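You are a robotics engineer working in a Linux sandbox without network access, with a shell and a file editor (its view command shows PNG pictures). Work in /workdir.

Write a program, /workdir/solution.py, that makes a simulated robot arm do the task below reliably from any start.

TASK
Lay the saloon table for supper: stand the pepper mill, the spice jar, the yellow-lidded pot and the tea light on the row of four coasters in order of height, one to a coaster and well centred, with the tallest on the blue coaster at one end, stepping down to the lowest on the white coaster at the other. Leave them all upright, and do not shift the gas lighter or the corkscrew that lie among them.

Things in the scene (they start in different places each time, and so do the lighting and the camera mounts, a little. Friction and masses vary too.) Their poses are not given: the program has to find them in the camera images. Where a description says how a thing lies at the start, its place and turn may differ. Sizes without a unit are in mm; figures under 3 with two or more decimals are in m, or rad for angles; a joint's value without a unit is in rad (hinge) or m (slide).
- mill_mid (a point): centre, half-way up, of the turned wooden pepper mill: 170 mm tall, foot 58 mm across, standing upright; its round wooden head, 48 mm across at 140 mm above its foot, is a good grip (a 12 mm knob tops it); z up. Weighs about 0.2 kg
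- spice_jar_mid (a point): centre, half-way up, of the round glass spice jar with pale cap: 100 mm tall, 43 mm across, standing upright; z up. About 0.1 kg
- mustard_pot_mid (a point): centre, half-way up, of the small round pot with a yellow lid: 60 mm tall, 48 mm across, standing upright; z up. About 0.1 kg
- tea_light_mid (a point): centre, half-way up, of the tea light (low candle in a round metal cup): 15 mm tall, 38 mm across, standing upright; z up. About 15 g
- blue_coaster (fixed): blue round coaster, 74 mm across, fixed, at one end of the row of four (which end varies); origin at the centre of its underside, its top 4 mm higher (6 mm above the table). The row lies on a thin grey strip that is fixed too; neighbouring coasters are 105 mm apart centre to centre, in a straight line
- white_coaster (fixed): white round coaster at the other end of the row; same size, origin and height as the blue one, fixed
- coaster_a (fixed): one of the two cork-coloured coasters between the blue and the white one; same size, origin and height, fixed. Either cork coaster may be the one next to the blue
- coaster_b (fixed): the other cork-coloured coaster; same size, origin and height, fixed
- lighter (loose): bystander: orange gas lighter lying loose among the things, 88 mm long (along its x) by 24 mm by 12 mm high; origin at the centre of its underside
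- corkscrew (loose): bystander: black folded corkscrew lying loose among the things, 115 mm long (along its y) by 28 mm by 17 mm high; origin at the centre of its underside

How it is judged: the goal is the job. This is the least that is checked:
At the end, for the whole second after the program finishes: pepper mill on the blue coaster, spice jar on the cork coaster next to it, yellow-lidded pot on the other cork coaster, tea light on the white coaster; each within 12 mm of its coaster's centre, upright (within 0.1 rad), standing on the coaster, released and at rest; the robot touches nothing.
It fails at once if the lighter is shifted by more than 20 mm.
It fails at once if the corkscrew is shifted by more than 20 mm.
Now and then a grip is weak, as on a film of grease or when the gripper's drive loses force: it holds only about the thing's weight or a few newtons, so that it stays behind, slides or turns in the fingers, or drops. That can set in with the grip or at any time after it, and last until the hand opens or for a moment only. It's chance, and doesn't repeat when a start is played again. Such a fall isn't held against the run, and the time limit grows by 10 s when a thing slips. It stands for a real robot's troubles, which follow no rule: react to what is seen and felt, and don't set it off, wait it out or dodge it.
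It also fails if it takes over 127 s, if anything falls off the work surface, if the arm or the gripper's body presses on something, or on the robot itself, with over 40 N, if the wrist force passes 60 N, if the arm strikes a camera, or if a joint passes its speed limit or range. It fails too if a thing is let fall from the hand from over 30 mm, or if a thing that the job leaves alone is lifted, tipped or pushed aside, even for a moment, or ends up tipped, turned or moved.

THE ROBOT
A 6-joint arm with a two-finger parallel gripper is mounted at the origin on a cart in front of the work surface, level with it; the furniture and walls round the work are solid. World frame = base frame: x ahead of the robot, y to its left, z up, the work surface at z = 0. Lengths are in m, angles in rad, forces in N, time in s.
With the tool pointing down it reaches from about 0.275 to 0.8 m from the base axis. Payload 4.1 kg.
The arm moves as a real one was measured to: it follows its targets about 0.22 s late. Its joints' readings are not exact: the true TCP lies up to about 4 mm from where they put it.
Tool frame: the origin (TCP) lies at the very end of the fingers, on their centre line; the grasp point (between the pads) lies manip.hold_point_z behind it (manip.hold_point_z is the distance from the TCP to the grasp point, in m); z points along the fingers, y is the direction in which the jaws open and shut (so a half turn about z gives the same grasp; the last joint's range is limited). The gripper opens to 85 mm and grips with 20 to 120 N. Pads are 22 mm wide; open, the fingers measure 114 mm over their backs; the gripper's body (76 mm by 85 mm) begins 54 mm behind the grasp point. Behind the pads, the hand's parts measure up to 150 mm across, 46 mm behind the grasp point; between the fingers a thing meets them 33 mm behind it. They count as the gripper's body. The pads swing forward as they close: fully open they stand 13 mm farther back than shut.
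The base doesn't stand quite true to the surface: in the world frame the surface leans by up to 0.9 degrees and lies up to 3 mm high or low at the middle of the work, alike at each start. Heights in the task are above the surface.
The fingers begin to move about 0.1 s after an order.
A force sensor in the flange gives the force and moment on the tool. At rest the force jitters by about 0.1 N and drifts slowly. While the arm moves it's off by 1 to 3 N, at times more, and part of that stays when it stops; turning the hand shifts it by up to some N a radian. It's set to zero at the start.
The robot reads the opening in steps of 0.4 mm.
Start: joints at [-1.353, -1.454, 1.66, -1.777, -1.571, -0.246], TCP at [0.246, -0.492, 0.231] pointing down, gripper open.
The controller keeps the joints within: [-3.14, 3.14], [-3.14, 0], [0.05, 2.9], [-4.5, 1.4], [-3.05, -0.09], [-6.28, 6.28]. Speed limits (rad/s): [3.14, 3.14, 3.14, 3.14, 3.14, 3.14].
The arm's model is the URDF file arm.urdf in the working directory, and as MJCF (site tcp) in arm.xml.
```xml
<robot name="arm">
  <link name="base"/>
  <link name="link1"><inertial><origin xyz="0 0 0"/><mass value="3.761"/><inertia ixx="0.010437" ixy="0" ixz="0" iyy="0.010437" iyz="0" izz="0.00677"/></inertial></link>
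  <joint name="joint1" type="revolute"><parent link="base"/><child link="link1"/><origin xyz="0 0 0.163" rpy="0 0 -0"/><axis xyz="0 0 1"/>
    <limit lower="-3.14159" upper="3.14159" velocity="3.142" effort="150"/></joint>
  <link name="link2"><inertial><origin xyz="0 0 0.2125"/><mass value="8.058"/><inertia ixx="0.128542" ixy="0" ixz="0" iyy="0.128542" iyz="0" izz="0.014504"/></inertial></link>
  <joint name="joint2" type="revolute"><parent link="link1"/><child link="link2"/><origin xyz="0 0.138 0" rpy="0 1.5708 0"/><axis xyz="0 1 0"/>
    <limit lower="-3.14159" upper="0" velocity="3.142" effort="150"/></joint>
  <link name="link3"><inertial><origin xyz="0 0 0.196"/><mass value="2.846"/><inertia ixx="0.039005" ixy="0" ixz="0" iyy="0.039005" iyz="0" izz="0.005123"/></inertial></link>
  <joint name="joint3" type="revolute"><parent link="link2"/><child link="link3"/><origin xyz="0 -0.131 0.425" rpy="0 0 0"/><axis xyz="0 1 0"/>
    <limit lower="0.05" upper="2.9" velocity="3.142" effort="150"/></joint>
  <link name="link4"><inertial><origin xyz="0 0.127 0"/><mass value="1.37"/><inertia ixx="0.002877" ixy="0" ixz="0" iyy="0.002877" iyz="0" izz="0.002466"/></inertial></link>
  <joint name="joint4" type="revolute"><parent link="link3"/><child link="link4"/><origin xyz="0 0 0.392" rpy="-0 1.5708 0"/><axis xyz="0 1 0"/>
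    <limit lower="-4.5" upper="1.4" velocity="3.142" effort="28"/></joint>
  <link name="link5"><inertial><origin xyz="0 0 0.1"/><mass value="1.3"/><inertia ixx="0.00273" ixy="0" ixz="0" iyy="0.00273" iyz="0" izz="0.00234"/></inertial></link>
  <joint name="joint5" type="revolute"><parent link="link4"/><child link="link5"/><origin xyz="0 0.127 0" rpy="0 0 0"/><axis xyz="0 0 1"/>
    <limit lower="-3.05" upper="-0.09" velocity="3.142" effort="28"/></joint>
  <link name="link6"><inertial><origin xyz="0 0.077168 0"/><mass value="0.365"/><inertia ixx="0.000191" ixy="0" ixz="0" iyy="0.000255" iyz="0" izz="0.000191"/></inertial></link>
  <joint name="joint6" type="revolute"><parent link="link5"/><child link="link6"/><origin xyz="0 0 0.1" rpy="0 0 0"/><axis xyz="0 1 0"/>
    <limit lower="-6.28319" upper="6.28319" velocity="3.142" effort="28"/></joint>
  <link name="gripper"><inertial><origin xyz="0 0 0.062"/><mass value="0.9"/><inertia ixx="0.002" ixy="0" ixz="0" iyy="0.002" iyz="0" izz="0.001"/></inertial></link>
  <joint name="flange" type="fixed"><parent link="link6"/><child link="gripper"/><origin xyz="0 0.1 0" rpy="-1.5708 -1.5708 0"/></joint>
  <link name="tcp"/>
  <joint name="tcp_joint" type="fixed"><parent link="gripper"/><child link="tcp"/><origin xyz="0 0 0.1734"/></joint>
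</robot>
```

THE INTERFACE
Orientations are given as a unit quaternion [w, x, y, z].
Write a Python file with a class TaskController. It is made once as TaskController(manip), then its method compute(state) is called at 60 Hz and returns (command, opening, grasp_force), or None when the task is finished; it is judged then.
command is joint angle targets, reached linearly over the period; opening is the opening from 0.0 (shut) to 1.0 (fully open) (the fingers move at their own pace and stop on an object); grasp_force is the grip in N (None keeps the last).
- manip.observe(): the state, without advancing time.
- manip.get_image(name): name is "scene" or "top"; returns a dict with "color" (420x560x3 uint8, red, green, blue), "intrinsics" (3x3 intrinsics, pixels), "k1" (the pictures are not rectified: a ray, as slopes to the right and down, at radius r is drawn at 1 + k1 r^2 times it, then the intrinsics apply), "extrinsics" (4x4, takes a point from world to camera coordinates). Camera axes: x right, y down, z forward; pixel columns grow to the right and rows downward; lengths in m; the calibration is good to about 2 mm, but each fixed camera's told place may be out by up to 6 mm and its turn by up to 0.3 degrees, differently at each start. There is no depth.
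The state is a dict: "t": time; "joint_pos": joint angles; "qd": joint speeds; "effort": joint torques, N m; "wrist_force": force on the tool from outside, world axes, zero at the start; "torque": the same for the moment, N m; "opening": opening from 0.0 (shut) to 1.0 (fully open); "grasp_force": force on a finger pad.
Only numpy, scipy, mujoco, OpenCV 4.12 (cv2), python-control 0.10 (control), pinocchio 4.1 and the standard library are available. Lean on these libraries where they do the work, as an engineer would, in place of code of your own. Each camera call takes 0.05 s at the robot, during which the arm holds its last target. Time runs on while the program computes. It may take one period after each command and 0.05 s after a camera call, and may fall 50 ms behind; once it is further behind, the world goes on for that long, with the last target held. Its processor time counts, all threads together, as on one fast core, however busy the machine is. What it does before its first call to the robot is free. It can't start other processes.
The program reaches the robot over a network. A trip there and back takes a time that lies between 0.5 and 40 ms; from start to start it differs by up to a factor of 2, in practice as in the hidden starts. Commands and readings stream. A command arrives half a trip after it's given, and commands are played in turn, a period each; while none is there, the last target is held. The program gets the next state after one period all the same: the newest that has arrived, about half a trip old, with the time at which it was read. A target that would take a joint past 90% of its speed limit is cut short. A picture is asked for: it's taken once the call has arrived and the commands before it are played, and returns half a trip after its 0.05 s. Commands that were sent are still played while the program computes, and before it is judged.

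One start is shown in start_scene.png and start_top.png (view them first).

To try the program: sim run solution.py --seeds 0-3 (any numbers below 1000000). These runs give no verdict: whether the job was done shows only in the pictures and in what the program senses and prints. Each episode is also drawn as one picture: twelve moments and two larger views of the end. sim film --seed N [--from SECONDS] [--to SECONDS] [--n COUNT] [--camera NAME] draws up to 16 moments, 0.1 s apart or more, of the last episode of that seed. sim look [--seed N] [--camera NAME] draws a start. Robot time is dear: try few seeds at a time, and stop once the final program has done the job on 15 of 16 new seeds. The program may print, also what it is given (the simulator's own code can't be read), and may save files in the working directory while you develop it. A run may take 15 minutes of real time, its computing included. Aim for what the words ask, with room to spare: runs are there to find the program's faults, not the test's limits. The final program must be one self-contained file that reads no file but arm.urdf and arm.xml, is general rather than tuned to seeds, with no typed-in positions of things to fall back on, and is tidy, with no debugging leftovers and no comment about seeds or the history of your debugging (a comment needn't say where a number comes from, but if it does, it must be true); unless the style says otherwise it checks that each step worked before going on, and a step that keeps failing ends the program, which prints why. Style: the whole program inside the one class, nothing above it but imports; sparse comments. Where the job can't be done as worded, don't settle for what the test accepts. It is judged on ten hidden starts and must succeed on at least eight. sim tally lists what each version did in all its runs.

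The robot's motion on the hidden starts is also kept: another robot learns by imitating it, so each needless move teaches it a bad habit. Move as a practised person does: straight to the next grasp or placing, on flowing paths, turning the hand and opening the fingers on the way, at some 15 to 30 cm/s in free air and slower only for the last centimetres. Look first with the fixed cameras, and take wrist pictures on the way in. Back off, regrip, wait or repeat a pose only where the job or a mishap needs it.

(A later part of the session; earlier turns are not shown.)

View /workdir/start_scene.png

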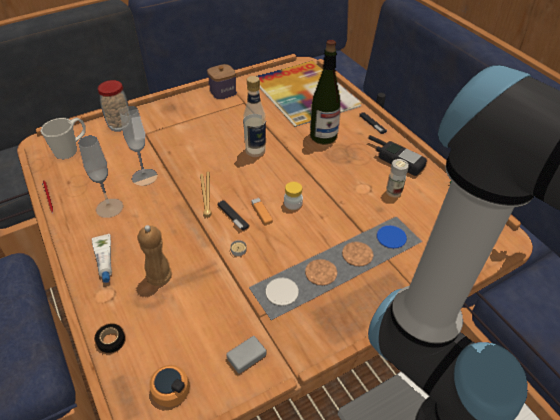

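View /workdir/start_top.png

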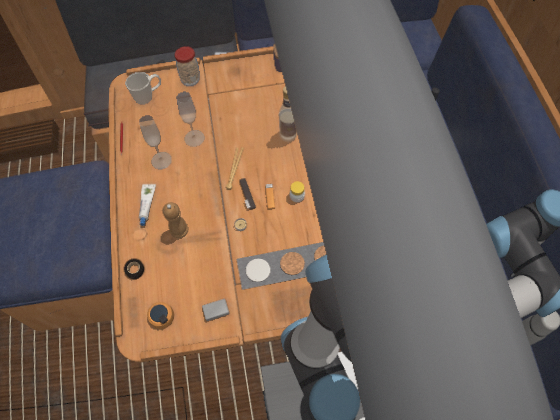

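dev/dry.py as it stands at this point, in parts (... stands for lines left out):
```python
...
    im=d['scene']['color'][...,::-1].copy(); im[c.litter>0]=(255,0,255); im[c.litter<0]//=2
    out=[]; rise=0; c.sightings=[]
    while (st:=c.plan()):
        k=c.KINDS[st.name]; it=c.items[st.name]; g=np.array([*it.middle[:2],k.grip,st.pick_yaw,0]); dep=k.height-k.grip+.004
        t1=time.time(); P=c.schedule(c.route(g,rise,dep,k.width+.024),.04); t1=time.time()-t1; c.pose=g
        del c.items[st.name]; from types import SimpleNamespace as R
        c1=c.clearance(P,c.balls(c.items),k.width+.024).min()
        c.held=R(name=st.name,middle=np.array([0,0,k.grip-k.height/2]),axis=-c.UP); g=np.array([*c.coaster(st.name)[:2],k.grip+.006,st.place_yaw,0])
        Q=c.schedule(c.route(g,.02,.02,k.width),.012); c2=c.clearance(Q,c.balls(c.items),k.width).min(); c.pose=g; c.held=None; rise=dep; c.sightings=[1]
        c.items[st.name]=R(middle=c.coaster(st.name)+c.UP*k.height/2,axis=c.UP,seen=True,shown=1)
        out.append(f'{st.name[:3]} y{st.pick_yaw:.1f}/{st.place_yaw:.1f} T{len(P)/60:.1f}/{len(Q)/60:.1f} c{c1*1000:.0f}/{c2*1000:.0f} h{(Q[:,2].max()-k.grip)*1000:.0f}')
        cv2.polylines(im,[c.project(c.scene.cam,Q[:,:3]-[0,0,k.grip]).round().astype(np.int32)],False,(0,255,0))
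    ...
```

```bash
cd /workdir; cp solution.py dev/v1.py; python3 - <<'E'
import sys; sys.path.insert(0,'dev')
from ed import *
rep('''        self.correction = {"scene": np.zeros(6), "top": np.zeros(6)}
        self.wood, self.items, self.sightings = {}, {}, []
        self.scene = self.coasters = self.litter = self.held = None
''','''        self.correction, self.sightings, self.items = np.zeros(6), [], {}
        self.view = self.wood = self.coasters = self.litter = self.held = None
''')
between("    def transfer(","    def coaster(",'''    def transfer(self, step, rise):
        """Takes one item to its coaster. Returns how far the hand must then rise to be clear."""
        name, kind, item = step.name, self.KINDS[step.name], self.items[step.name]
        wide = kind.width + self.SPARE_GAP
        depth = self.depth(name, step.grasp)
        if not (yield from self.reach(self.schedule(self.route(step.grasp, rise, depth, wide), 0.04), name, rise, depth)):
            print(f"Met something on the way to the {name}.")
            item.seen = False
            return depth
        yield from self.work_fingers(0.0, name)
        width = self.felt_gap()
        if not kind.width - 0.014 < width < kind.width + 0.005:
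            print(f"The fingers closed to {width * 1000:.0f} mm on the {name}; letting go.")
            yield from self.work_fingers(wide, name)
            item.seen = False
            return depth
        axes = self.hand_axes(self.pose)
        self.held = Record(name=name, middle=(item.middle - self.pose[:3]) @ axes * [1, 0, 1], axis=item.axis @ axes)
        del self.items[name]
        landed = yield from self.carry(self.setting_pose(self.held, *step.setting))
        spot = self.pose[:3] + self.hand_axes(self.pose) @ self.held.middle
        self.held = None
        self.items[name] = Record(middle=np.array([*spot[:2], self.level(spot) + kind.height / 2]), axis=self.UP,
                                  seen=False, shown=0.0)
        rise = self.depth(name, self.pose)
        if landed:
            yield from self.work_fingers(wide, name)
        else:
            print(f"Lost the {name} on the way.")
            self.items[name].lost = True
            yield from self.work_fingers(wide, name)
            self.look()
        return rise

    def stand_back(self, names, rise, wide_view):
        """Looks from the nearest pose that leaves the named items, or the whole work area, in view."""
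        spots = [self.items[name].middle + [0, side, 0] for name in names if name in self.items for side in (-0.01, 0.01)]
        if wide_view:
            spots += list(product((0.4, 0.55, 0.7), (-0.3, -0.1, 0.1, 0.3), [0.02]))
        base = np.array([*self.pose[:2], self.pose[2] + (rise + 0.04 if rise else 0), self.pose[3], 0.0])
        shifts = product((0, 0.06, -0.06, 0.12, -0.15, -0.3), np.arange(-10, 11) * 0.07, (0, 0.08, 0.16), [0], [0])
        options = np.array([pose for pose in base + np.array(list(shifts)) if self.within_reach(pose)] + [base])
        costs = np.linalg.norm(options[:, :3] - base[:3], axis=1)
        costs += 10 * (self.clearance(options, self.balls(self.items), self.gap) < 0.02).any(1)
        best = (np.inf, base)
        for index in np.argsort(costs):
            if costs[index] < best[0]:
                hidden = self.hidden(options[index], spots).sum()
                best = min(best, (costs[index] + hidden, options[index]), key=lambda option: option[0])
        if not np.allclose(best[1], self.pose):
            yield from self.play(self.schedule(self.route(best[1], rise, 0.0, self.gap), 0.1))
            yield from self.settle(0.002)
        self.look(thorough=True)

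''')
rep("            yield from self.stand_back(doubtful, rise, idle_looks)\n","""            unknown = any(name not in self.items for name in doubtful)
            yield from self.stand_back(doubtful, rise, unknown or idle_looks > 2)
""")
rep("if idle_looks > 3:","if idle_looks > 5:")
rep('''            raise RuntimeError(f"cannot see the''','''            raise RuntimeError(f"cannot make out the''') if False else None
rep("            self.items[name].lost = True\n","")
between("    def in_hand(","    def item_balls(",'''    def depth(self, name, pose):
        """How far the fingertips reach below an item's top, with a margin."""
        kind, item = self.KINDS[name], self.items[name]
        top = item.middle[2] + (kind.height / 2 if self.stands(item) else kind.radius)
        return max(top - pose[2], 0) + 0.004 + 0.012 * abs(np.sin(pose[4]))

    def setting_pose(self, held, yaw, tilt):
        pose = np.array([0, 0, 0, yaw, tilt])
        middle = [*self.coaster(held.name)[:2], self.COASTER_TOP + self.KINDS[held.name].height / 2]
        pose[:3] = middle - self.hand_axes(pose) @ held.middle
        return pose

    # Planning

    def plan(self):
        """The next item to move, how to grasp it and how to turn the hand to set it down."""
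        names = [name for name in self.items if not self.is_placed(name)]
        if not all(self.items[name].seen for name in names):
            return None
        standing = [name for name in names if self.stands(self.items[name])]
        if standing:
            return self.plan_order(standing)
        step = next(filter(None, map(self.plan_raising, names)), None)
        if names and not step:
            raise RuntimeError(f"there is no safe way to stand the fallen {names[0]} up")
        return step

    def plan_order(self, names):
        """First step of the cheapest order of work, weighing travel and turning against room for the hand."""
        yaws = self.pose[3] + np.radians(np.arange(-90, 91, 7.5))
        turns = 0.05 * np.abs(yaws[:, None] - yaws) + 10 * (np.abs(yaws) > self.YAW_LIMIT)
        known, best = {}, (np.inf, None)
        for order in permutations(names):
            total, spot, facing, first = 0.0, self.pose[:2], len(yaws) // 2, None
            for count, name in enumerate(order):
                key = name, frozenset(order[:count])
                if key not in known:
                    known[key] = self.step_costs(*key, yaws) + turns
                costs = known[key] + turns[facing][:, None]
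                pick, facing = np.unravel_index(costs.argmin(), costs.shape)
                total += costs.min() + np.linalg.norm(self.items[name].middle[:2] - spot)
                spot = self.coaster(name)[:2]
                first = first or Record(name=name, grasp=self.upright_grasp(name, yaws[pick]), setting=(yaws[facing], 0.0))
            best = min(best, (total, first), key=lambda option: option[0])
        return best[1]

    def upright_grasp(self, name, yaw):
        kind = self.KINDS[name]
        return np.array([*(self.items[name].middle + (kind.grip - kind.height / 2) * self.UP), yaw, 0.0])

    def step_costs(self, name, done, yaws):
        """Cost of moving an item after those in `done`, for each yaw at its grasp (rows) and coaster (columns)."""
        kind, item, goal = self.KINDS[name], self.items[name], self.coaster(name)
        others = {other: Record(middle=self.coaster(other) + self.UP * self.KINDS[other].height / 2, axis=self.UP)
                  if other in done else record for other, record in self.items.items() if other != name}
        balls = self.balls(others)
        litter = self.litter_balls(name, 0.09, unknown=not done) if kind.grip < 0.018 else np.empty((0, 4))
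        costs = self.crowding(name, [self.upright_grasp(name, yaw) for yaw in yaws], np.vstack([balls, litter]))[:, None]
        costs = costs + self.crowding(name, [[*goal[:2], goal[2] + kind.grip, yaw, 0.0] for yaw in yaws], balls)
        line = np.linspace(item.middle[:2], goal[:2], 20)
        gaps = np.linalg.norm(line[:, None] - balls[:, :2], axis=2) - balls[:, 3] - kind.radius
        costs += balls[gaps.min(0) < 0.02, 2].max(initial=0) + 5 * (gaps[-1] < 0.005).any()
        if not done:
            costs += 1 - item.shown
            if not self.sightings:
                above = np.array([*item.middle[:2], kind.height + 0.06, self.pose[3], 0.0])
                costs += self.hidden(above, above[:3] + np.outer([0, 0.08], self.UP), hand=False).sum()
        return costs

    def plan_raising(self, name):
        """A fallen item is taken with the hand leaning toward its top; a quarter turn then stands it up."""
        item = self.items[name]
        balls = self.balls({other: record for other, record in self.items.items() if other != name})
        litter = self.litter_balls(name, 0.13, unknown=False)
        heading = np.arctan2(item.axis[1], item.axis[0])
        best = (self.TOO_TIGHT, None)
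        for half_turns, lean, along in product(range(-2, 3), np.radians([45, 30, 15]), (0, 0.15, -0.15)):
            yaw, sign = heading + half_turns * np.pi, (-1) ** half_turns
            if abs(yaw - self.pose[3]) > np.pi / 2 or abs(yaw) > self.YAW_LIMIT:
                continue
            grasp = np.array([0, 0, 0, yaw, sign * lean])
            axes = self.hand_axes(grasp)
            grasp[:3] = item.middle + along * self.KINDS[name].height * item.axis + 0.011 * axes[:, 2]
            cost = self.crowding(name, [grasp], np.vstack([balls, litter]))[0] + abs(along) + 0.3 * (np.pi / 4 - lean)
            if cost > best[0] or not self.arm_fits(grasp, balls):
                continue
            held = Record(name=name, middle=(item.middle - grasp[:3]) @ axes, axis=item.axis @ axes)
            tilt = sign * (lean + np.arcsin(item.axis[2]) - np.pi / 2)
            settings = np.array([self.setting_pose(held, yaw + turn, tilt) for turn in np.radians(np.arange(-180, 181, 15))])
            costs = cost + self.crowding(name, settings, balls) + 0.05 * np.abs(settings[:, 3] - yaw)
            for index in np.argsort(costs):
                if costs[index] < best[0] and self.arm_fits(settings[index], balls):
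                    best = costs[index], Record(name=name, grasp=grasp, setting=settings[index, 3:])
        return best[1]

    def crowding(self, name, poses, balls):
        room = self.clearance(poses, balls, self.KINDS[name].width + self.SPARE_GAP).min(1, initial=1)
        return 12 * np.maximum(0.025 - room, 0) + 200 * np.maximum(0.008 - room, 0)

    def arm_fits(self, pose, balls):
        """Whether the arm takes a leaning pose with ease, clear of the table, the items and the tall things at the back."""
        joints = self.inverse(pose, 25)
        reached = np.linalg.norm(self.forward(joints)[0] - pose[:3]) < 0.001 and abs(pose[3]) < self.YAW_LIMIT
        easy = np.all(((-2.5, -2.3, 0.6, -4.2, -2.6) < joints[:5]) & (joints[:5] < (2.5, -0.3, 2.45, 1.1, -0.55)))
        centres, radii = self.arm_balls(joints)
        outer = centres[:, 0] > self.AREA[0][0]
        centres, radii = centres[outer], radii[outer]
        room = np.linalg.norm(centres[:, None] - balls[:, :3], axis=2) - balls[:, 3] - radii[:, None]
        return (reached and easy and (room > 0.02).all() and (centres[:, 2] - radii > 0.04).all()
                and (centres[:, 0] + radii < self.AREA[0][1]).all())

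''')
rep('''    def is_placed(self, name):
        item = self.items[name]
        return item.axis[2] > 0.99 and''','''    @staticmethod
    def stands(item):
        return item.axis[2] > 0.5

    def is_placed(self, name):
        item = self.items[name]
        return self.stands(item) and''')
rep("    FOUND, CENTRED, TRIES = 0.52, 0.007, 5\n","    FOUND, CENTRED, TRIES = 0.52, 0.007, 5\n    YAW_LIMIT, TOO_TIGHT = 4.8, 1.6\n")
rep("def litter_balls(self, name, unknown)","def litter_balls(self, name, reach, unknown)")
rep("axis=1) < 0.09]","axis=1) < reach]")
rep("""        return middle[..., None, :] + steps[:, None] * axis[..., None, :]""","        return middle + np.outer(steps, axis)")
between("    def play(","    def recoil(",'''    def play(self, poses, start=1):
        for index in range(start, len(poses)):
            self.aim(poses[index], (poses[min(index + 1, len(poses) - 1)] - poses[index]) / self.PERIOD)
            yield index

    def brake(self, poses, index):
        places = index + np.r_[0, np.linspace(1, 0, 18).cumsum()]
        yield from self.play(np.array([np.interp(places, np.arange(len(poses)), column) for column in poses.T]).T)

    def ease_in(self, poses, start):
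        """Weights that bring a change of plan in smoothly from `start` on."""
        blend = self.ramp(np.arange(len(poses)), start, max(min(start + 18, len(poses) - 2), start + 1))
        return blend * blend * (3 - 2 * blend)

    def settle(self, tolerance):
        for _ in range(40):
            if np.linalg.norm(self.felt_position() - self.pose[:3]) < tolerance:
                return
            yield

''')
between("    def set_fingers(","    def reach(",'''    def work_fingers(self, gap, name):
        """Moves the fingers round an item, using the moment before they start for a look at the table."""
        self.gap, began = gap, self.state["t"]
        yield
        self.look(skip=name)
        readings = deque(maxlen=4)
        while self.state["t"] < began + 1.5:
            yield
            readings.append(self.felt_gap())
            stalled = len(readings) == 4 and np.ptp(readings) < 0.0005 and self.state["t"] > began + 0.3
            if stalled or abs(readings[-1] - gap) < 0.003:
                return

''')
rep("""                yield from self.settle()
                return True""","""                yield from self.settle(0.0015)
                return True""")
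between("            self.sight_hand(self.take_picture","    # Kinematics",'''            self.take_picture()
            self.sight_hand(1.0)
            start = index + min(round((self.state["t"] - began) / self.PERIOD) + 1, 10)
            poses[:, :3] += np.outer(self.ease_in(poses, start), self.items[name].middle - before)

    def carry(self, goal):
        """Carries the held item to `goal` and lowers it until it is felt to stand. False if it is lost on the way."""
        kind, width, grip = self.KINDS[self.held.name], self.felt_gap(), self.state["grasp_force"]
        lift, hover = (0.07, 0.008) if goal[4] else (0.02, 0.0)
        slide = kind.height - kind.grip
        for _ in range(3):
            poses = self.schedule(self.route(goal + hover * self.LIFT, lift, lift, width), 0.03 if hover else 0.012)
            for index in self.play(poses):
                yield
                if self.felt_gap() < 0.009:
                    yield from self.brake(poses, index)
                    return False
                offset = self.felt_position() - goal[:3]
                if index > 25 and self.jolt()[2] > (2 if np.linalg.norm(offset) < 0.005 else 6):
                    yield from self.recoil(0.0)
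                    if np.linalg.norm(offset[:2]) < 0.015 and offset[2] < slide + 0.005:
                        return True
                    print(f"The {self.held.name} met something; going higher.")
                    lift, hover = 0.03, slide
                    break
                if not hover and (abs(self.state["grasp_force"] - grip) > 2 or abs(self.felt_gap() - width) > 0.001):
                    # It may now hang lower in the fingers, so the hand stays high until it is over the coaster.
                    print(f"The {self.held.name} shifted in the fingers.")
                    hover = min(slide, poses[index:, 2].max() - goal[2]) + 1e-4
                    poses[:, 2] += self.extra_height(poses, index, goal[2] + hover)
            else:
                return (yield from self.lower(goal[2] - 0.003, 0.018 if hover > 0.01 else 0.008))
        raise RuntimeError(f"the {self.held.name} keeps meeting something on its way")

    def extra_height(self, poses, index, end):
        """What to add to the heights from `index` on for the descent to finish at `end`."""
        top = index + poses[index:, 2].argmax()
        fallen = (poses[top, 2] - poses[:, 2]) * (np.arange(len(poses)) > top)
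        return fallen * np.clip((end - poses[-1, 2]) / max(fallen[-1], 1e-6), 0, 1)

    def lower(self, floor, speed):
        while self.felt_position()[2] > floor + 0.0005 and self.felt_gap() > 0.009:
            if self.pose[2] < floor - 0.01:
                raise RuntimeError("the arm does not follow")
            self.aim(self.pose - speed * self.PERIOD * self.LIFT, -speed * self.LIFT)
            yield
            if self.jolt()[2] > 1.5:
                break
        yield from self.recoil(0.0)
        return self.felt_gap() > 0.009

''')
rep("    UP = np.array([0.0, 0.0, 1.0])\n","    UP, LIFT = np.eye(3)[2], np.eye(5)[2]\n")
rep("        lift = np.eye(5)[2]\n","        lift = self.LIFT\n")
between("    def survey(","    def footprint(",'''    def survey(self):
        self.take_picture()
        self.coasters, quality = self.find_row()
        if quality < 0.3:
            raise RuntimeError("cannot find the row of coasters")
        self.litter = np.full(self.view.clear.shape, -1, np.int8)
        self.calibrate()
        self.track()

    def look(self, skip=None, thorough=False):
        self.take_picture()
        self.sight_hand(0.5)
        self.track(skip, thorough)

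    def take_picture(self):
        gap = self.felt_gap()
        picture = self.manip.get_image("scene")
        self.state = self.manip.observe()
        joints = self.state["joint_pos"] - 0.05 * self.state["qd"]
        position, axes = self.forward(joints)
        cam = self.camera(picture, self.correction)
        self.view = Record(picture=picture, cam=cam, maps=self.colour_maps(picture["color"], cam),
                           clear=self.clear_of_arm(picture["color"], cam, joints),
                           palm=position - 0.05 * axes[:, 2], hand=self.hand_shape(position, axes, gap))

''')
between("    def footprint(","    def calibrate(",'''    def footprint(self, shape, spare=1):
        """Mask of the pixels that a shape covers, with some to spare."""
        mask = np.zeros_like(self.view.clear)
        self.paint(shape, mask, lambda _: 1)
        return cv2.dilate(mask, np.ones((2 * spare + 1,) * 2, np.uint8)) > 0

    def item_mask(self, name, spare=1):
        return self.footprint(self.item_shape(name, self.items[name].middle, self.items[name].axis), spare)

    def sight_hand(self, doubt):
        """Compares where the camera sees the hand with where the joints put it; `doubt` is in pixels."""
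        view = self.view
        clear = view.clear * ~np.any([self.item_mask(name) for name in self.items], axis=0)
        score, shift, shown = self.match(clear, view.hand, 4 if self.sightings else 10)
        if score > 0.44 and shown > 0.35:
            self.sightings.append((view.palm, self.project(view.cam, view.palm) + shift, doubt))
            self.calibrate()

''')
rep("""        item = self.items[name]
        own = self.footprint([self.item_shape(name, item.middle, item.axis)], 3)
""","""        item, own = self.items[name], self.item_mask(name, 3)
""")
between("    def track(","    # Cameras",'''    def track(self, skip=None, thorough=False):
        """Confirms each item where it is thought to be, searches for the rest and notes what else lies about."""
        free = self.view.clear * ~self.footprint(self.view.hand)
        masks = {name: self.item_mask(name) for name in self.items}
        for name in self.KINDS:
            if name == skip:
                continue
            item, clear = self.items.get(name), free.copy()
            for other, mask in masks.items():
                if other != name and (not item or self.distance(self.items[other]) < self.distance(item)):
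                    clear[mask] = 0
            if item:
                expected = self.match(clear, self.item_shape(name, item.middle, item.axis), 1)[2]
                if expected < 0.6 and (item.seen or not thorough):
                    continue
                fit = self.fit_item(clear, name, item.middle, item.axis, [5])
                still = self.stands(item) or np.linalg.norm(fit.middle - item.middle) < 0.003
                if fit.score > self.FOUND - 0.1 and still:
                    if fit.shown > item.shown - 0.1 or not item.seen:
                        self.items[name] = fit
                    continue
                del self.items[name], masks[name]
            fit = self.find_item(clear, name, thorough)
            if fit:
                self.items[name] = fit
                masks[name] = self.item_mask(name)
        self.note_litter(~np.any([free == 0, *masks.values()], axis=0))

    def distance(self, item):
        return np.linalg.norm(item.middle[:2] - self.view.cam.place[:2])

    def find_item(self, clear, name, fallen_too):
        kind, cam = self.KINDS[name], self.view.cam
        fit = self.search(clear, name, [self.UP], kind.height / 2)
        if fallen_too and fit.score < self.FOUND + 0.1:
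            axes = [np.array([np.cos(angle), np.sin(angle), 0]) for angle in np.radians(np.arange(0, 360, 20))]
            lying = self.search(clear * (self.litter < 1), name, axes, kind.width / 2)
            fit = max(fit, lying, key=lambda fit: fit.score)
        if self.level(fit.middle):
            middle = self.unproject(cam, self.project(cam, fit.middle), fit.middle[2] + self.COASTER_TOP)
            fit = self.fit_item(clear, name, middle, fit.axis, [2])
        # What lies on its side may still be rolling: a second picture must confirm it.
        fit.seen = self.stands(fit)
        return fit if fit.score > self.FOUND else None

    def note_litter(self, free):
        marks = (cv2.blur(self.view.maps["odd"], (3, 3)) > 0.5).astype(np.uint8)
        along = (self.coasters[-1] - self.coasters[0]) / 3 / self.PITCH
        strip = [self.coasters[end] + 0.056 * (out * along + side * np.cross(self.UP, along))
                 for end, out in ((0, -1), (-1, 1)) for side in (-1, 1)]
        self.paint([("grey", np.array(strip))], marks, lambda _: 0)
        marks = cv2.morphologyEx(marks, cv2.MORPH_OPEN, np.ones((3, 3), np.uint8))
        fresh = free & (self.litter < 0)
        self.litter[fresh] = marks[fresh]

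''')
import ed
ed.s=ed.s.replace("self.scene","self.view").replace('self.camera("scene", ','self.camera(').replace('self.correction["scene"]','self.correction')
rep("    # Cameras\n","    # The camera\n")
rep("def camera(self, name, picture","def camera(self, picture")
rep("Record(name=name, axes=axes, place","Record(axes=axes, place")
between("    def analyse(","        ramp = self.ramp",'''    def colour_maps(self, image, cam):
        """Colour classes and edge directions. Colours are ratios to the wood's, so light and shade drop out."""
        red, green, blue = cv2.split(cv2.log(image.astype(np.float32) + 6))
        layers = green - red, blue - red, red
        if self.wood is None:
            spots = np.array(list(product(*(np.linspace(*span, 40) for span in self.AREA), [0.0])))
            samples = np.array([map_coordinates(layer, self.project(cam, spots).T[::-1], order=0) for layer in layers])
            self.wood = np.median(samples[:, samples[1] < np.percentile(samples[1], 70)], axis=1).tolist()
        u, v, light = (layer - wood for layer, wood in zip(layers, self.wood))
''')
rep("""        clear = np.ones(red.shape, np.uint8)
""","""        return maps

    def clear_of_arm(self, image, cam, joints):
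        clear = np.ones(image.shape[:2], np.uint8)
""")
rep("return Record(cam=cam, maps=maps, clear=clear)","return clear")
rep("""    def paint(self, cam, shape, image, value, corner=0, zoom=1):
""","""    def paint(self, shape, image, value, corner=0, zoom=1):
        cam = self.view.cam
""")
rep("def template(self, cam, shape)","def template(self, shape)")
rep("""each of a view's maps""","each of the view's maps")
rep("pixels = self.project(cam, np.vstack([points for","pixels = self.project(self.view.cam, np.vstack([points for")
rep("self.paint(cam, shape, labels","self.paint(shape, labels")
rep("def match(self, view, clear","def match(self, clear")
rep("self.template(view.cam, shape)","self.template(shape)")
rep("window(view.maps[key])","window(self.view.maps[key])")
between("    def fit_item(","    def in_area(",'''    def fit_item(self, clear, name, middle, axis, reaches):
        cam = self.view.cam
        for reach in reaches:
            score, shift, shown = self.match(clear, self.item_shape(name, middle, axis), reach)
            middle = self.unproject(cam, self.project(cam, middle) + shift, middle[2])
        return Record(middle=middle, axis=axis, score=score, shown=shown, seen=True)

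    def search(self, clear, name, axes, height):
        """Best fit of an item anywhere in the work area, starting from the given attitudes."""
        (x0, x1), (y0, y1) = self.AREA
        starts = product(np.linspace(x0 + 0.06, x1 - 0.06, 4), np.linspace(y0 + 0.06, y1 - 0.06, 7), axes)
        fits = [self.fit_item(clear, name, np.array([x, y, height]), axis, [38]) for x, y, axis in starts]
        fits = sorted(fits, key=lambda fit: -fit.score * self.in_area(fit.middle))[:4]
        return max((self.polish(clear, name, fit) for fit in fits), key=lambda fit: fit.score * self.in_area(fit.middle))

    def polish(self, clear, name, fit):
        if self.stands(fit):
            return self.fit_item(clear, name, fit.middle, fit.axis, [4, 2])
        for angles in ((-12, 0, 12, 168, 180, 192), (-6, 0, 6), (-3, 0, 3), (-1.5, 0, 1.5)):
            axes = Rotation.from_euler("z", np.array(angles)[:, None], degrees=True).apply(fit.axis)
            fit = max((self.fit_item(clear, name, fit.middle, axis, [5]) for axis in axes), key=lambda fit: fit.score)
        return fit

''')
rep("""    def find_row(self, view):""","    def find_row(self):")
rep("step, level = 0.004, 0.004","view, step, level = self.view, 0.004, 0.004")
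save()
w=open('dev/wrap.txt').read()
w=w[:w.index("    def take_picture")]+'''    def take_picture(s):
        super().take_picture(); v=s.view
        if s.f is None:
            key=int(abs(v.picture['extrinsics'][0,3])*1e7); print('key',key); s.f=open('data/run_%d.pkl'%key,'wb')
        s.put('pic','scene',v.picture,s.state,s.correction.copy())
'''+w[w.index("    def compute"):w.index("    def sight_hand")]+'''    def sight_hand(s,doubt):
        n=len(s.sightings); cam=s.view.cam; super().sight_hand(doubt)
        s.put('note','%.2f hand %s'%(s.state['t'],np.round(s.sightings[-1][1]-s.project(cam,s.sightings[-1][0]),2) if len(s.sightings)>n else None))
    def track(s,*a,**k):
        super().track(*a,**k)
        s.put('note','   items '+' '.join('%s%s%s %.2f/%.1f%s'%(n[:3],np.round(i.middle[:2]*1000,1),'' if s.stands(i) else ' LYING%.0f'%np.degrees(np.arctan2(i.axis[1],i.axis[0])),getattr(i,'score',0),i.shown,'' if i.seen else '?') for n,i in s.items.items()))
    def transfer(s,step,*a):
        s.put('note','%.2f step %s %s %s'%(s.state['t'],step.name,step.grasp.round(3),np.round(step.setting,2))); return (yield from super().transfer(step,*a))
    def work_fingers(s,gap,name):
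        yield from super().work_fingers(gap,name)
        s.put('note','%.2f fingers %.1f -> %.1f force %.1f at %s'%(s.state['t'],gap*1000,s.felt_gap()*1000,s.state['grasp_force'],np.round(s.felt_position()*1000,1)))
'''
open('dev/wrap.txt','w').write(w)
d=open('dev/dry.py').read().replace("c.scene","c.view").replace("np.array([*it.middle[:2],k.grip,st.pick_yaw,0])","st.grasp").replace("st.place_yaw","st.setting[0]").replace("st.pick_yaw","st.grasp[3]")
open('dev/dry.py','w').write(d)
E
python3 dev/dry.py | cut -c1-180 | head -8
cat > dev/topple.txt <<'E'

Logged = TaskController
class TaskController(Logged):
    """Test rig: tips each tall item over once, low above a free spot."""
    WHICH = ("pepper mill", "spice jar", "yellow-lidded pot")
    def carry(s, goal):
        name=s.held.name; done=s.__dict__.setdefault('tipped',set())
        if name in done or name not in s.WHICH: return (yield from super().carry(goal))
        done.add(name); k=s.KINDS[name]; rng=np.random.default_rng(int(abs(goal[0])*1e4))
        rows,cols=np.nonzero(s.litter[::3,::3]>0); pts=s.unproject(s.view.cam,np.c_[cols,rows]*3,0.0)[:,:2]
        pts=np.vstack([pts]+[i.middle[None,:2] for i in s.items.values()]+[i.middle[None,:2] for i in s.items.values()]+[s.coasters[:,:2]])
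        C=np.array(list(product(np.arange(.42,.68,.02),np.arange(-.3,.3,.02)))); C=C[np.argsort(-np.linalg.norm(C[:,None]-pts,axis=2).min(1))]
        for c,_ in product(C[:60],range(6)):
            pose=np.array([0,0,0,s.pose[3]+rng.uniform(-1.5,1.5),rng.choice([-1,1])*1.05]); R=s.hand_axes(pose)
            pose[:3]=np.array([*c,k.height/2*.5+k.radius*.87+0.006])-R@s.held.middle
            if s.arm_fits(pose,s.balls(s.items)) and s.clearance([pose],s.balls(s.items),.08).min(initial=1)>.03: break
        else: return (yield from super().carry(goal))
        yield from s.play(s.schedule(s.route(pose,0.06,0.06,k.width),0.04)); yield from s.settle(0.001)
        s.gap=0.085
        for _ in range(40): yield
        held=s.held; s.held=None
        up=s.pose+0.1*s.LIFT; up2=up.copy(); up2[4]=0; up2[:2]=c
        yield from s.play(s.schedule(np.vstack([np.linspace(s.pose,up,30),np.linspace(up,up2,30)]),0.1)); yield from s.settle(0.002)
        s.held=held
        return False
E
dev/go.sh 12-13 dev/topple.txt; python3 dev/rd.py 12 13; tail -3 data/last.txt
```

```text
000 0.34 0.010 yel y-1.1/-1.1 T3.1/1.8 c35/44 h50 | pep y-1.1/-1.1 T2.3/2.9 c-24/19 h83 | spi y-1.1/-1.1 T2.0/2.0 c-29/28 h60 | tea y-1.2/-1.2 T2.1/2.2 c-22/33 h61
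001 0.32 0.010 pep y-1.1/-1.1 T3.1/2.0 c126/63 h60 | yel y-1.1/-1.1 T2.1/3.0 c-29/21 h132 | spi y-1.2/-1.2 T2.1/2.4 c-24/28 h61 | tea y-2.3/-2.3 T2.4/2.2 c-22/30 h61
002 0.32 0.010 pep y-1.1/-1.1 T3.6/2.9 c32/29 h61 | tea y-1.1/-1.1 T2.2/2.3 c-29/47 h61 | yel y-1.1/-1.1 T1.8/1.9 c-14/55 h60 | spi y-1.5/-1.5 T2.3/2.8 c-24/21 h103
003 0.32 0.010 pep y-1.1/-1.1 T3.4/2.4 c82/23 h83 | tea y-1.1/-1.1 T2.4/3.2 c-29/21 h101 | spi y-1.1/-1.1 T2.1/2.4 c-15/28 h61 | yel y-1.1/-1.1 T1.9/1.9 c-22/27 h60
004 0.32 0.013 yel y-1.1/-1.1 T3.0/1.7 c78/92 h47 | pep y-1.1/-1.1 T2.2/2.6 c-24/51 h61 | spi y-1.6/-1.6 T2.5/3.0 c-29/24 h103 | tea y-1.6/-1.6 T2.1/2.6 c-22/20 h103
005 0.33 0.010 pep y-1.1/-1.1 T3.8/2.3 c140/72 h61 | spi y-1.9/-1.9 T2.4/2.7 c-29/20 h110 | yel y-1.9/-1.9 T2.5/2.8 c-22/21 h72 | tea y-1.9/-1.9 T1.9/1.7 c-24/46 h49
006 0.33 0.010 tea y-1.6/-1.6 T3.6/2.2 c27/27 h61 | pep y-1.6/-1.6 T2.2/2.8 c-14/105 h61 | spi y-1.4/-1.4 T2.0/2.1 c-29/24 h61 | yel y-1.4/-1.4 T2.4/2.6 c-22/23 h61
007 0.33 0.010 tea y-1.1/-1.1 T2.9/1.8 c54/56 h51 | pep y-1.1/-1.1 T2.3/3.0 c-14/73 h61 | yel y-1.1/-1.1 T2.2/2.3 c-29/62 h61 | spi y-1.2/-1.2 T2.2/2.2 c-24/29 h61
seed 12: ran (60.35 s, 2.92 s of it while the program computed)
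  peaks (forces smoothed over 0.04 s; joint_speed as a share of its limit): {'wrist_N': 8.92, 'joint_speed': 0.73}
    Lost the spice jar on the way.
    Lost the pepper mill on the way.
    Lost the yellow-lidded pot on the way.
    All four items stand on their coasters.
    t=59.0 FINAL {'tea': ([-0.5, 1.7], 0.78), 'pep': ([-1.8, 1.7], 0.78), 'spi': ([-3.0, 0.1], 0.72), 'yel': ([1.2, 0.1], 0.79)}
seed 13: ran (55.88 s, 4.8 s of it while the program computed)
  peaks (forces smoothed over 0.04 s; joint_speed as a share of its limit): {'wrist_N': 16.57, 'joint_speed': 0.69}
    Lost the pepper mill on the way.
    Lost the yellow-lidded pot on the way.
    The tea light shifted in the fingers.
    Lost the tea light on the way.
    Lost the spice jar on the way.
    The pepper mill shifted in the fingers.
    Giving up: there is no safe way to stand the fallen spice jar up
    t=54.6 FINAL {'tea': ([-1.1, -0.7], 0.75), 'spi': ([134.5, -133.0], 0.77), 'yel': ([196.2, -248.7], 0.81), 'pep': ([-0.1, 0.0], 0.0)}
2 run
== seed 12
   items pep[ 604.4 -270.3] 0.77/1.0 spi[577.9 101.3] 0.80/1.0 yel[603.2 354.8] 0.90/1.0 tea[650.8  28.4] 0.75/0.8
0.06 step spice jar [ 0.578  0.101  0.058 -1.107  0.   ] [-1.11  0.  ]
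   cpu 0.34 at 0.00
3.12 hand [ 2.19 -0.97]
   cpu 0.03 at 3.06
3.91 hand [-0.73  0.01]
   items pep[ 604.1 -266.6] 0.77/1.0 spi[577.5 104.7] 0.80/1.0 yel[602.7 358.1] 0.90/1.0 tea[650.4  31.9] 0.75/0.8
4.17 fingers 0.0 -> 41.2 force 21.9 at [578.3 105.7  58.2]
   cpu 0.25 at 4.17
10.10 hand None
   items pep[ 604.1 -266.6] 0.77/1.0 yel[602.7 358.1] 0.90/1.0 tea[650.4  32.2] 0.81/1.0 spi[ 439.6 -220.5] 0.00/0.0?
10.25 fingers 67.0 -> 69.5 force 0.0 at [ 439.9 -220.   153. ]
10.31 hand None
   items pep[ 604.1 -266.6] 0.77/1.0 yel[602.7 358.1] 0.90/1.0 tea[650.4  32.2] 0.81/1.0 spi[ 439.6 -220.5] 0.00/0.0?
   cpu 0.06 at 10.25
11.72 hand [-0.62 -0.37]
   items pep[ 603.3 -266.8] 0.77/1.0 yel[602.4 358.1] 0.90/1.0 tea[649.9  32.1] 0.81/1.0 spi[ 438.1 -215.5] LYING-128 0.80/1.0?
12.54 hand [-0.06 -0.1 ]
   items pep[ 603.2 -266.8] 0.77/1.0 yel[602.5 358.1] 0.90/1.0 tea[649.9  32.1] 0.81/1.0 spi[ 438.  -215.4] LYING-128 0.80/1.0
12.54 step pepper mill [ 0.603 -0.267  0.126 -2.225  0.   ] [-2.22  0.  ]
   cpu 0.88 at 11.66
14.78 hand None
   items pep[ 603.2 -266.8] 0.77/1.0 yel[602.5 358.2] 0.90/1.0 tea[649.9  32.2] 0.81/1.0 spi[ 438.  -215.4] LYING-128 0.80/1.0
15.04 fingers 0.0 -> 47.7 force 20.4 at [ 603.3 -266.9  126.3]
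   cpu 0.25 at 15.04
20.19 hand None
   items yel[602.5 358.2] 0.90/1.0 tea[649.9  32.2] 0.81/1.0 spi[ 438.  -215.4] LYING-128 0.80/1.0 pep[ 600. -220.] 0.00/0.0?
20.32 fingers 72.0 -> 73.1 force 0.0 at [ 600. -220.  194.]
20.39 hand None
   items yel[602.4 358.2] 0.90/1.0 tea[649.9  32.1] 0.81/1.0 spi[ 438.  -215.4] LYING-128 0.80/1.0 pep[ 604.5 -266.1] 0.54/0.4
20.39 step tea light [ 6.500e-01  3.200e-02  2.000e-03 -2.437e+00  0.000e+00] [-2.44  0.  ]
   cpu 0.14 at 20.32
22.88 hand [-0.07  0.34]
   items yel[602.8 357.9] 0.90/1.0 tea[650.2  31.9] 0.81/1.0 spi[ 438.2 -215.6] LYING-128 0.80/1.0 pep[ 604.7 -266.3] 0.54/0.4
23.14 fingers 0.0 -> 35.5 force 20.1 at [650.   32.1   2.2]
25.56 hand [-0.84  0.22]
   items yel[602.4 357.1] 0.89/1.0 spi[ 438.6 -216.1] LYING-128 0.80/1.0 pep[ 605.  -266.7] 0.54/0.4 tea[517.5 255.5] 0.00/0.0?
   cpu 0.03 at 25.49
25.76 fingers 62.0 -> 59.5 force 0.0 at [517.4 255.4   8.5]
25.76 step yellow-lidded pot [ 0.602  0.357  0.02  -2.437  0.   ] [-2.44  0.  ]
27.59 hand [0.15 0.15]
   items yel[602.6 357.2] 0.89/1.0 spi[ 438.5 -216. ] LYING-128 0.80/1.0 pep[ 604.9 -266.7] 0.54/0.4 tea[517.4 256.3] 0.71/1.0
27.86 fingers 0.0 -> 46.2 force 20.9 at [602.5 357.2  20.3]
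   cpu 0.28 at 27.86
33.71 hand [0.31 0.17]
   items spi[ 438.7 -216. ] LYING-128 0.80/1.0 pep[ 605.1 -266.7] 0.54/0.4 tea[517.2 256.5] 0.78/1.0 yel[619.9 100.2] 0.00/0.0?
33.84 fingers 72.0 -> 73.1 force 0.0 at [620.   99.9 137. ]
33.90 hand [0.27 0.2 ]
   items spi[ 438.8 -216.1] LYING-128 0.80/1.0 pep[ 605.3 -266.7] 0.54/0.4 tea[517.2 256.6] 0.78/1.0
33.90 step pepper mill [ 0.605 -0.267  0.126 -1.051  0.   ] [-1.05  0.  ]
   cpu 0.08 at 33.84
36.52 hand None
   items spi[ 438.8 -216.1] LYING-128 0.80/1.0 pep[ 605.3 -266.7] 0.54/0.4 tea[517.1 256.7] 0.78/1.0
   cpu 0.06 at 36.46
36.78 fingers 0.0 -> 46.6 force 20.6 at [ 605.3 -266.8  126.3]
39.34 hand [0.01 0.48]
   items spi[ 439.  -216.2] LYING-128 0.80/1.0 tea[517.2 256.6] 0.78/1.0 pep[475.6 -57. ] 0.00/0.0?
   cpu 0.07 at 39.28
39.55 fingers 72.0 -> 70.2 force 0.0 at [475.6 -57.  132. ]
39.55 step spice jar [ 0.444 -0.21   0.014 -2.234  0.785] [-2.23 -0.79]
42.27 hand None
   items spi[ 439.  -216.2] LYING-128 0.80/1.0 tea[517.1 256.6] 0.78/1.0 pep[474.5 -55.8] 0.77/1.0
   cpu 0.06 at 42.22
42.56 fingers 0.0 -> 40.8 force 26.4 at [ 443.9 -210.1   13.9]
47.01 hand [0.08 0.4 ]
   items tea[517.3 256.6] 0.74/1.0 pep[474.7 -55.9] 0.77/1.0 spi[489.8  46.8] 0.00/0.0?
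   cpu 0.07 at 46.94
47.22 fingers 67.0 -> 65.6 force 0.0 at [485.   40.7  48.3]
   cpu 0.05 at 47.22
49.30 hand [-0.27  0.17]
   items tea[517.2 256.5] 0.78/1.0 pep[474.5 -55.9] 0.78/1.0 spi[486.9  46.7] 0.67/1.0 yel[608.3 119. ] LYING122 0.86/1.0?
49.94 hand [0.04 0.38]
   items tea[517.2 256.5] 0.78/1.0 pep[474.6 -55.9] 0.79/1.0 spi[487.1  46.7] 0.68/1.0 yel[608.3 119. ] LYING122 0.86/1.0
49.94 step yellow-lidded pot [ 0.612  0.112  0.016 -1.021 -0.785] [0.55 0.79]
   cpu 0.70 at 49.23
52.92 hand None
   items tea[517.2 256.5] 0.78/1.0 pep[474.6 -55.9] 0.79/1.0 spi[487.1  46.7] 0.68/1.0 yel[608.3 119. ] LYING122 0.86/1.0
53.18 fingers 0.0 -> 46.2 force 24.4 at [612.4 112.3  16.4]
57.36 hand [0.1  0.31]
   items tea[517.2 256.5] 0.72/1.0 pep[474.6 -55.9] 0.79/1.0 spi[487.1  46.7] 0.68/1.0 yel[503.8 150.7] 0.00/0.0?
57.58 fingers 72.0 -> 70.9 force 0.0 at [497.2 146.6  31.1]
59.05 hand [-0.47 -0.03]
   items tea[517.3 256.4] 0.78/1.0 pep[474.3 -55.7] 0.78/1.0 spi[487.1  46.7] 0.72/1.0 yel[505.1 150.7] 0.79/0.9
   cpu 0.03 at 58.99
== seed 13
   items pep[ 648.5 -105.1] 0.78/1.0 spi[652.9 247.5] 0.82/1.0 yel[ 624.6 -263.9] 0.87/1.0 tea[631.5 113.6] 0.84/1.0
0.06 step pepper mill [ 0.649 -0.105  0.126 -1.107  0.   ] [-1.11  0.  ]
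   cpu 0.34 at 0.00
2.67 hand [1.9  0.94]
   cpu 0.03 at 2.62
3.48 hand [-0.14  0.01]
   items pep[ 652.4 -103.4] 0.78/1.0 spi[656.5 249.4] 0.83/1.0 yel[ 628.6 -262.3] 0.87/1.0 tea[635.2 115.4] 0.84/1.0
   cpu 0.03 at 3.42
3.75 fingers 0.0 -> 46.6 force 20.5 at [ 652.6 -103.3  126.3]
   cpu 0.17 at 3.75
9.46 hand None
   items spi[656.5 249.4] 0.82/1.0 yel[ 628.6 -262.4] 0.87/1.0 tea[635.2 115.4] 0.84/1.0 pep[ 460.2 -259.9] 0.00/0.0?
9.57 fingers 72.0 -> 74.2 force 0.0 at [ 459.9 -260.   194.2]
9.63 hand None
   items spi[656.6 249.4] 0.82/1.0 yel[ 628.6 -262.4] 0.87/1.0 tea[635.2 115.4] 0.84/1.0 pep[ 460.2 -259.9] 0.00/0.0?
   cpu 0.07 at 9.57
11.23 hand [-0.72 -0.6 ]
   items spi[655.5 249.5] 0.82/1.0 yel[ 627.7 -262.4] 0.87/1.0 tea[634.2 115.5] 0.84/1.0 pep[ 472.9 -249.5] LYING23 0.65/1.0?
12.76 hand [-0.37 -0.34]
   items spi[655.1 249.6] 0.82/1.0 yel[ 627.4 -262.4] 0.87/1.0 tea[633.8 115.5] 0.84/1.0 pep[ 472.6 -249.4] LYING23 0.65/1.0
12.76 step yellow-lidded pot [ 0.627 -0.262  0.02   0.371  0.   ] [0.37 0.  ]
   cpu 1.60 at 11.18
15.11 hand None
   items spi[655.1 249.6] 0.82/1.0 yel[ 627.4 -262.4] 0.87/1.0 tea[633.8 115.5] 0.84/1.0 pep[ 472.6 -249.4] LYING23 0.65/1.0
15.38 fingers 0.0 -> 46.2 force 20.3 at [ 627.5 -262.5   20.4]
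   cpu 0.26 at 15.38
20.63 hand [0.57 0.14]
   items spi[655.1 249.9] 0.82/1.0 tea[634.  115.8] 0.84/1.0 pep[ 472.9 -249.2] LYING23 0.65/1.0 yel[ 660. -160.] 0.00/0.0?
20.77 fingers 72.0 -> 73.1 force 0.0 at [ 660.  -160.1  136.9]
20.83 hand [ 0.32 -0.2 ]
   items spi[655.  250.1] 0.82/1.0 tea[633.8 116. ] 0.84/1.0 pep[ 472.9 -249. ] LYING23 0.65/1.0
20.83 step tea light [0.634 0.116 0.002 1.173 0.   ] [1.17 0.  ]
   cpu 0.11 at 20.77
23.11 hand [-0.46  0.41]
   items spi[655.1 249.5] 0.83/1.0 tea[634.  115.5] 0.84/1.0 pep[ 473.3 -249.4] LYING23 0.65/1.0
   cpu 0.06 at 23.05
23.39 fingers 0.0 -> 35.8 force 20.0 at [633.9 116.    2.2]
24.30 hand [-0.73 -0.69]
   items spi[654.  249.3] 0.83/1.0 pep[ 473.4 -249.8] LYING23 0.65/1.0 tea[590.  140.8] 0.00/0.0?
   cpu 0.07 at 24.24
24.74 fingers 62.0 -> 59.1 force 0.0 at [590.1 141.2  90.5]
24.81 hand [-0.47 -0.02]
   items spi[653.8 249. ] 0.83/1.0 pep[ 473.5 -250. ] LYING23 0.65/1.0 tea[741.5 227.1] 0.68/1.0
24.81 step spice jar [0.654 0.249 0.058 1.173 0.   ] [1.17 0.  ]
   cpu 0.12 at 24.74
26.61 hand None
   items spi[653.8 249. ] 0.83/1.0 pep[ 473.5 -250. ] LYING23 0.65/1.0 tea[741.5 227.1] 0.68/1.0
   cpu 0.06 at 26.55
26.88 fingers 0.0 -> 41.2 force 21.7 at [653.9 249.1  58.2]
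   cpu 0.27 at 26.88
32.87 hand [-0.07  0.17]
   items pep[ 473.5 -250.1] LYING23 0.65/1.0 spi[ 600. -140.] 0.00/0.0? tea[631.  116.2] 0.84/1.0
   cpu 0.10 at 32.81
33.03 fingers 67.0 -> 68.4 force 0.0 at [ 600.  -140.1  153.6]
33.10 hand [-0.04  0.29]
   items pep[ 473.6 -250.2] LYING23 0.65/1.0 tea[631.  116.2] 0.84/1.0
33.10 step tea light [6.310e-01 1.160e-01 2.000e-03 2.073e+00 0.000e+00] [2.07 0.  ]
   cpu 0.14 at 33.03
35.44 hand [0.15 0.12]
   items pep[ 473.6 -250.2] LYING23 0.65/1.0 tea[631.1 116.2] 0.84/1.0
   cpu 0.11 at 35.38
35.73 fingers 0.0 -> 35.5 force 20.2 at [631.1 116.2   2.2]
38.27 hand [0.29 0.09]
   items pep[ 473.5 -250. ] LYING23 0.65/1.0 tea[471.7 207.9] 0.00/0.0?
   cpu 0.10 at 38.21
38.48 fingers 62.0 -> 59.5 force 0.0 at [471.7 207.9   8.4]
38.48 step pepper mill [ 0.466 -0.253  0.016  3.543 -0.785] [4.07 0.79]
41.89 hand None
   items pep[ 473.5 -250. ] LYING23 0.65/1.0 tea[470.9 207.3] 0.73/1.0
   cpu 0.11 at 41.83
42.14 fingers 0.0 -> 49.4 force 21.8 at [ 466.4 -253.1   16.4]
46.65 hand [ 0.06 -0.26]
   items tea[470.8 207.4] 0.75/1.0 pep[ 449.2 -106.2] 0.00/0.0?
   cpu 0.10 at 46.59
46.84 fingers 72.0 -> 70.6 force 0.0 at [ 453.9 -100.    83. ]
48.90 hand [-0.13 -0.54]
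   items tea[470.8 207.4] 0.74/1.0 pep[ 443.8 -112.2] 0.81/1.0 spi[ 591.4 -134.4] LYING-64 0.76/1.0? yel[ 660.5 -145.3] LYING88 0.81/0.9?
50.26 hand [-0.28 -0.23]
   items tea[470.8 207.4] 0.74/1.0 pep[ 443.4 -111.8] 0.84/1.0 spi[ 591.3 -134.3] LYING-64 0.77/1.0 yel[ 660.6 -145.3] LYING88 0.81/0.9
50.26 step pepper mill [ 0.443 -0.112  0.132  4.067  0.   ] [4.07 0.  ]
   cpu 1.42 at 48.84
52.08 hand None
   items tea[470.8 207.4] 0.75/1.0 pep[ 443.4 -111.8] 0.84/1.0 spi[ 591.4 -134.3] LYING-64 0.76/1.0 yel[ 660.5 -145.3] LYING88 0.81/0.9
52.35 fingers 0.0 -> 46.6 force 20.1 at [ 443.6 -111.9  132.3]
54.36 hand None
   items tea[470.8 207.4] 0.75/1.0 spi[ 591.3 -134.3] LYING-64 0.77/1.0 yel[ 660.6 -145.3] LYING88 0.81/0.9 pep[ 449.2 -106. ] 0.00/0.0?
   cpu 0.03 at 54.30
54.58 fingers 72.0 -> 69.9 force 0.0 at [ 449.2 -106.   142.8]
seed 12 drawn, picture: /workdir/pics/film_42_12.png
seed 13 drawn, picture: /workdir/pics/film_42_13.png
2 run
```

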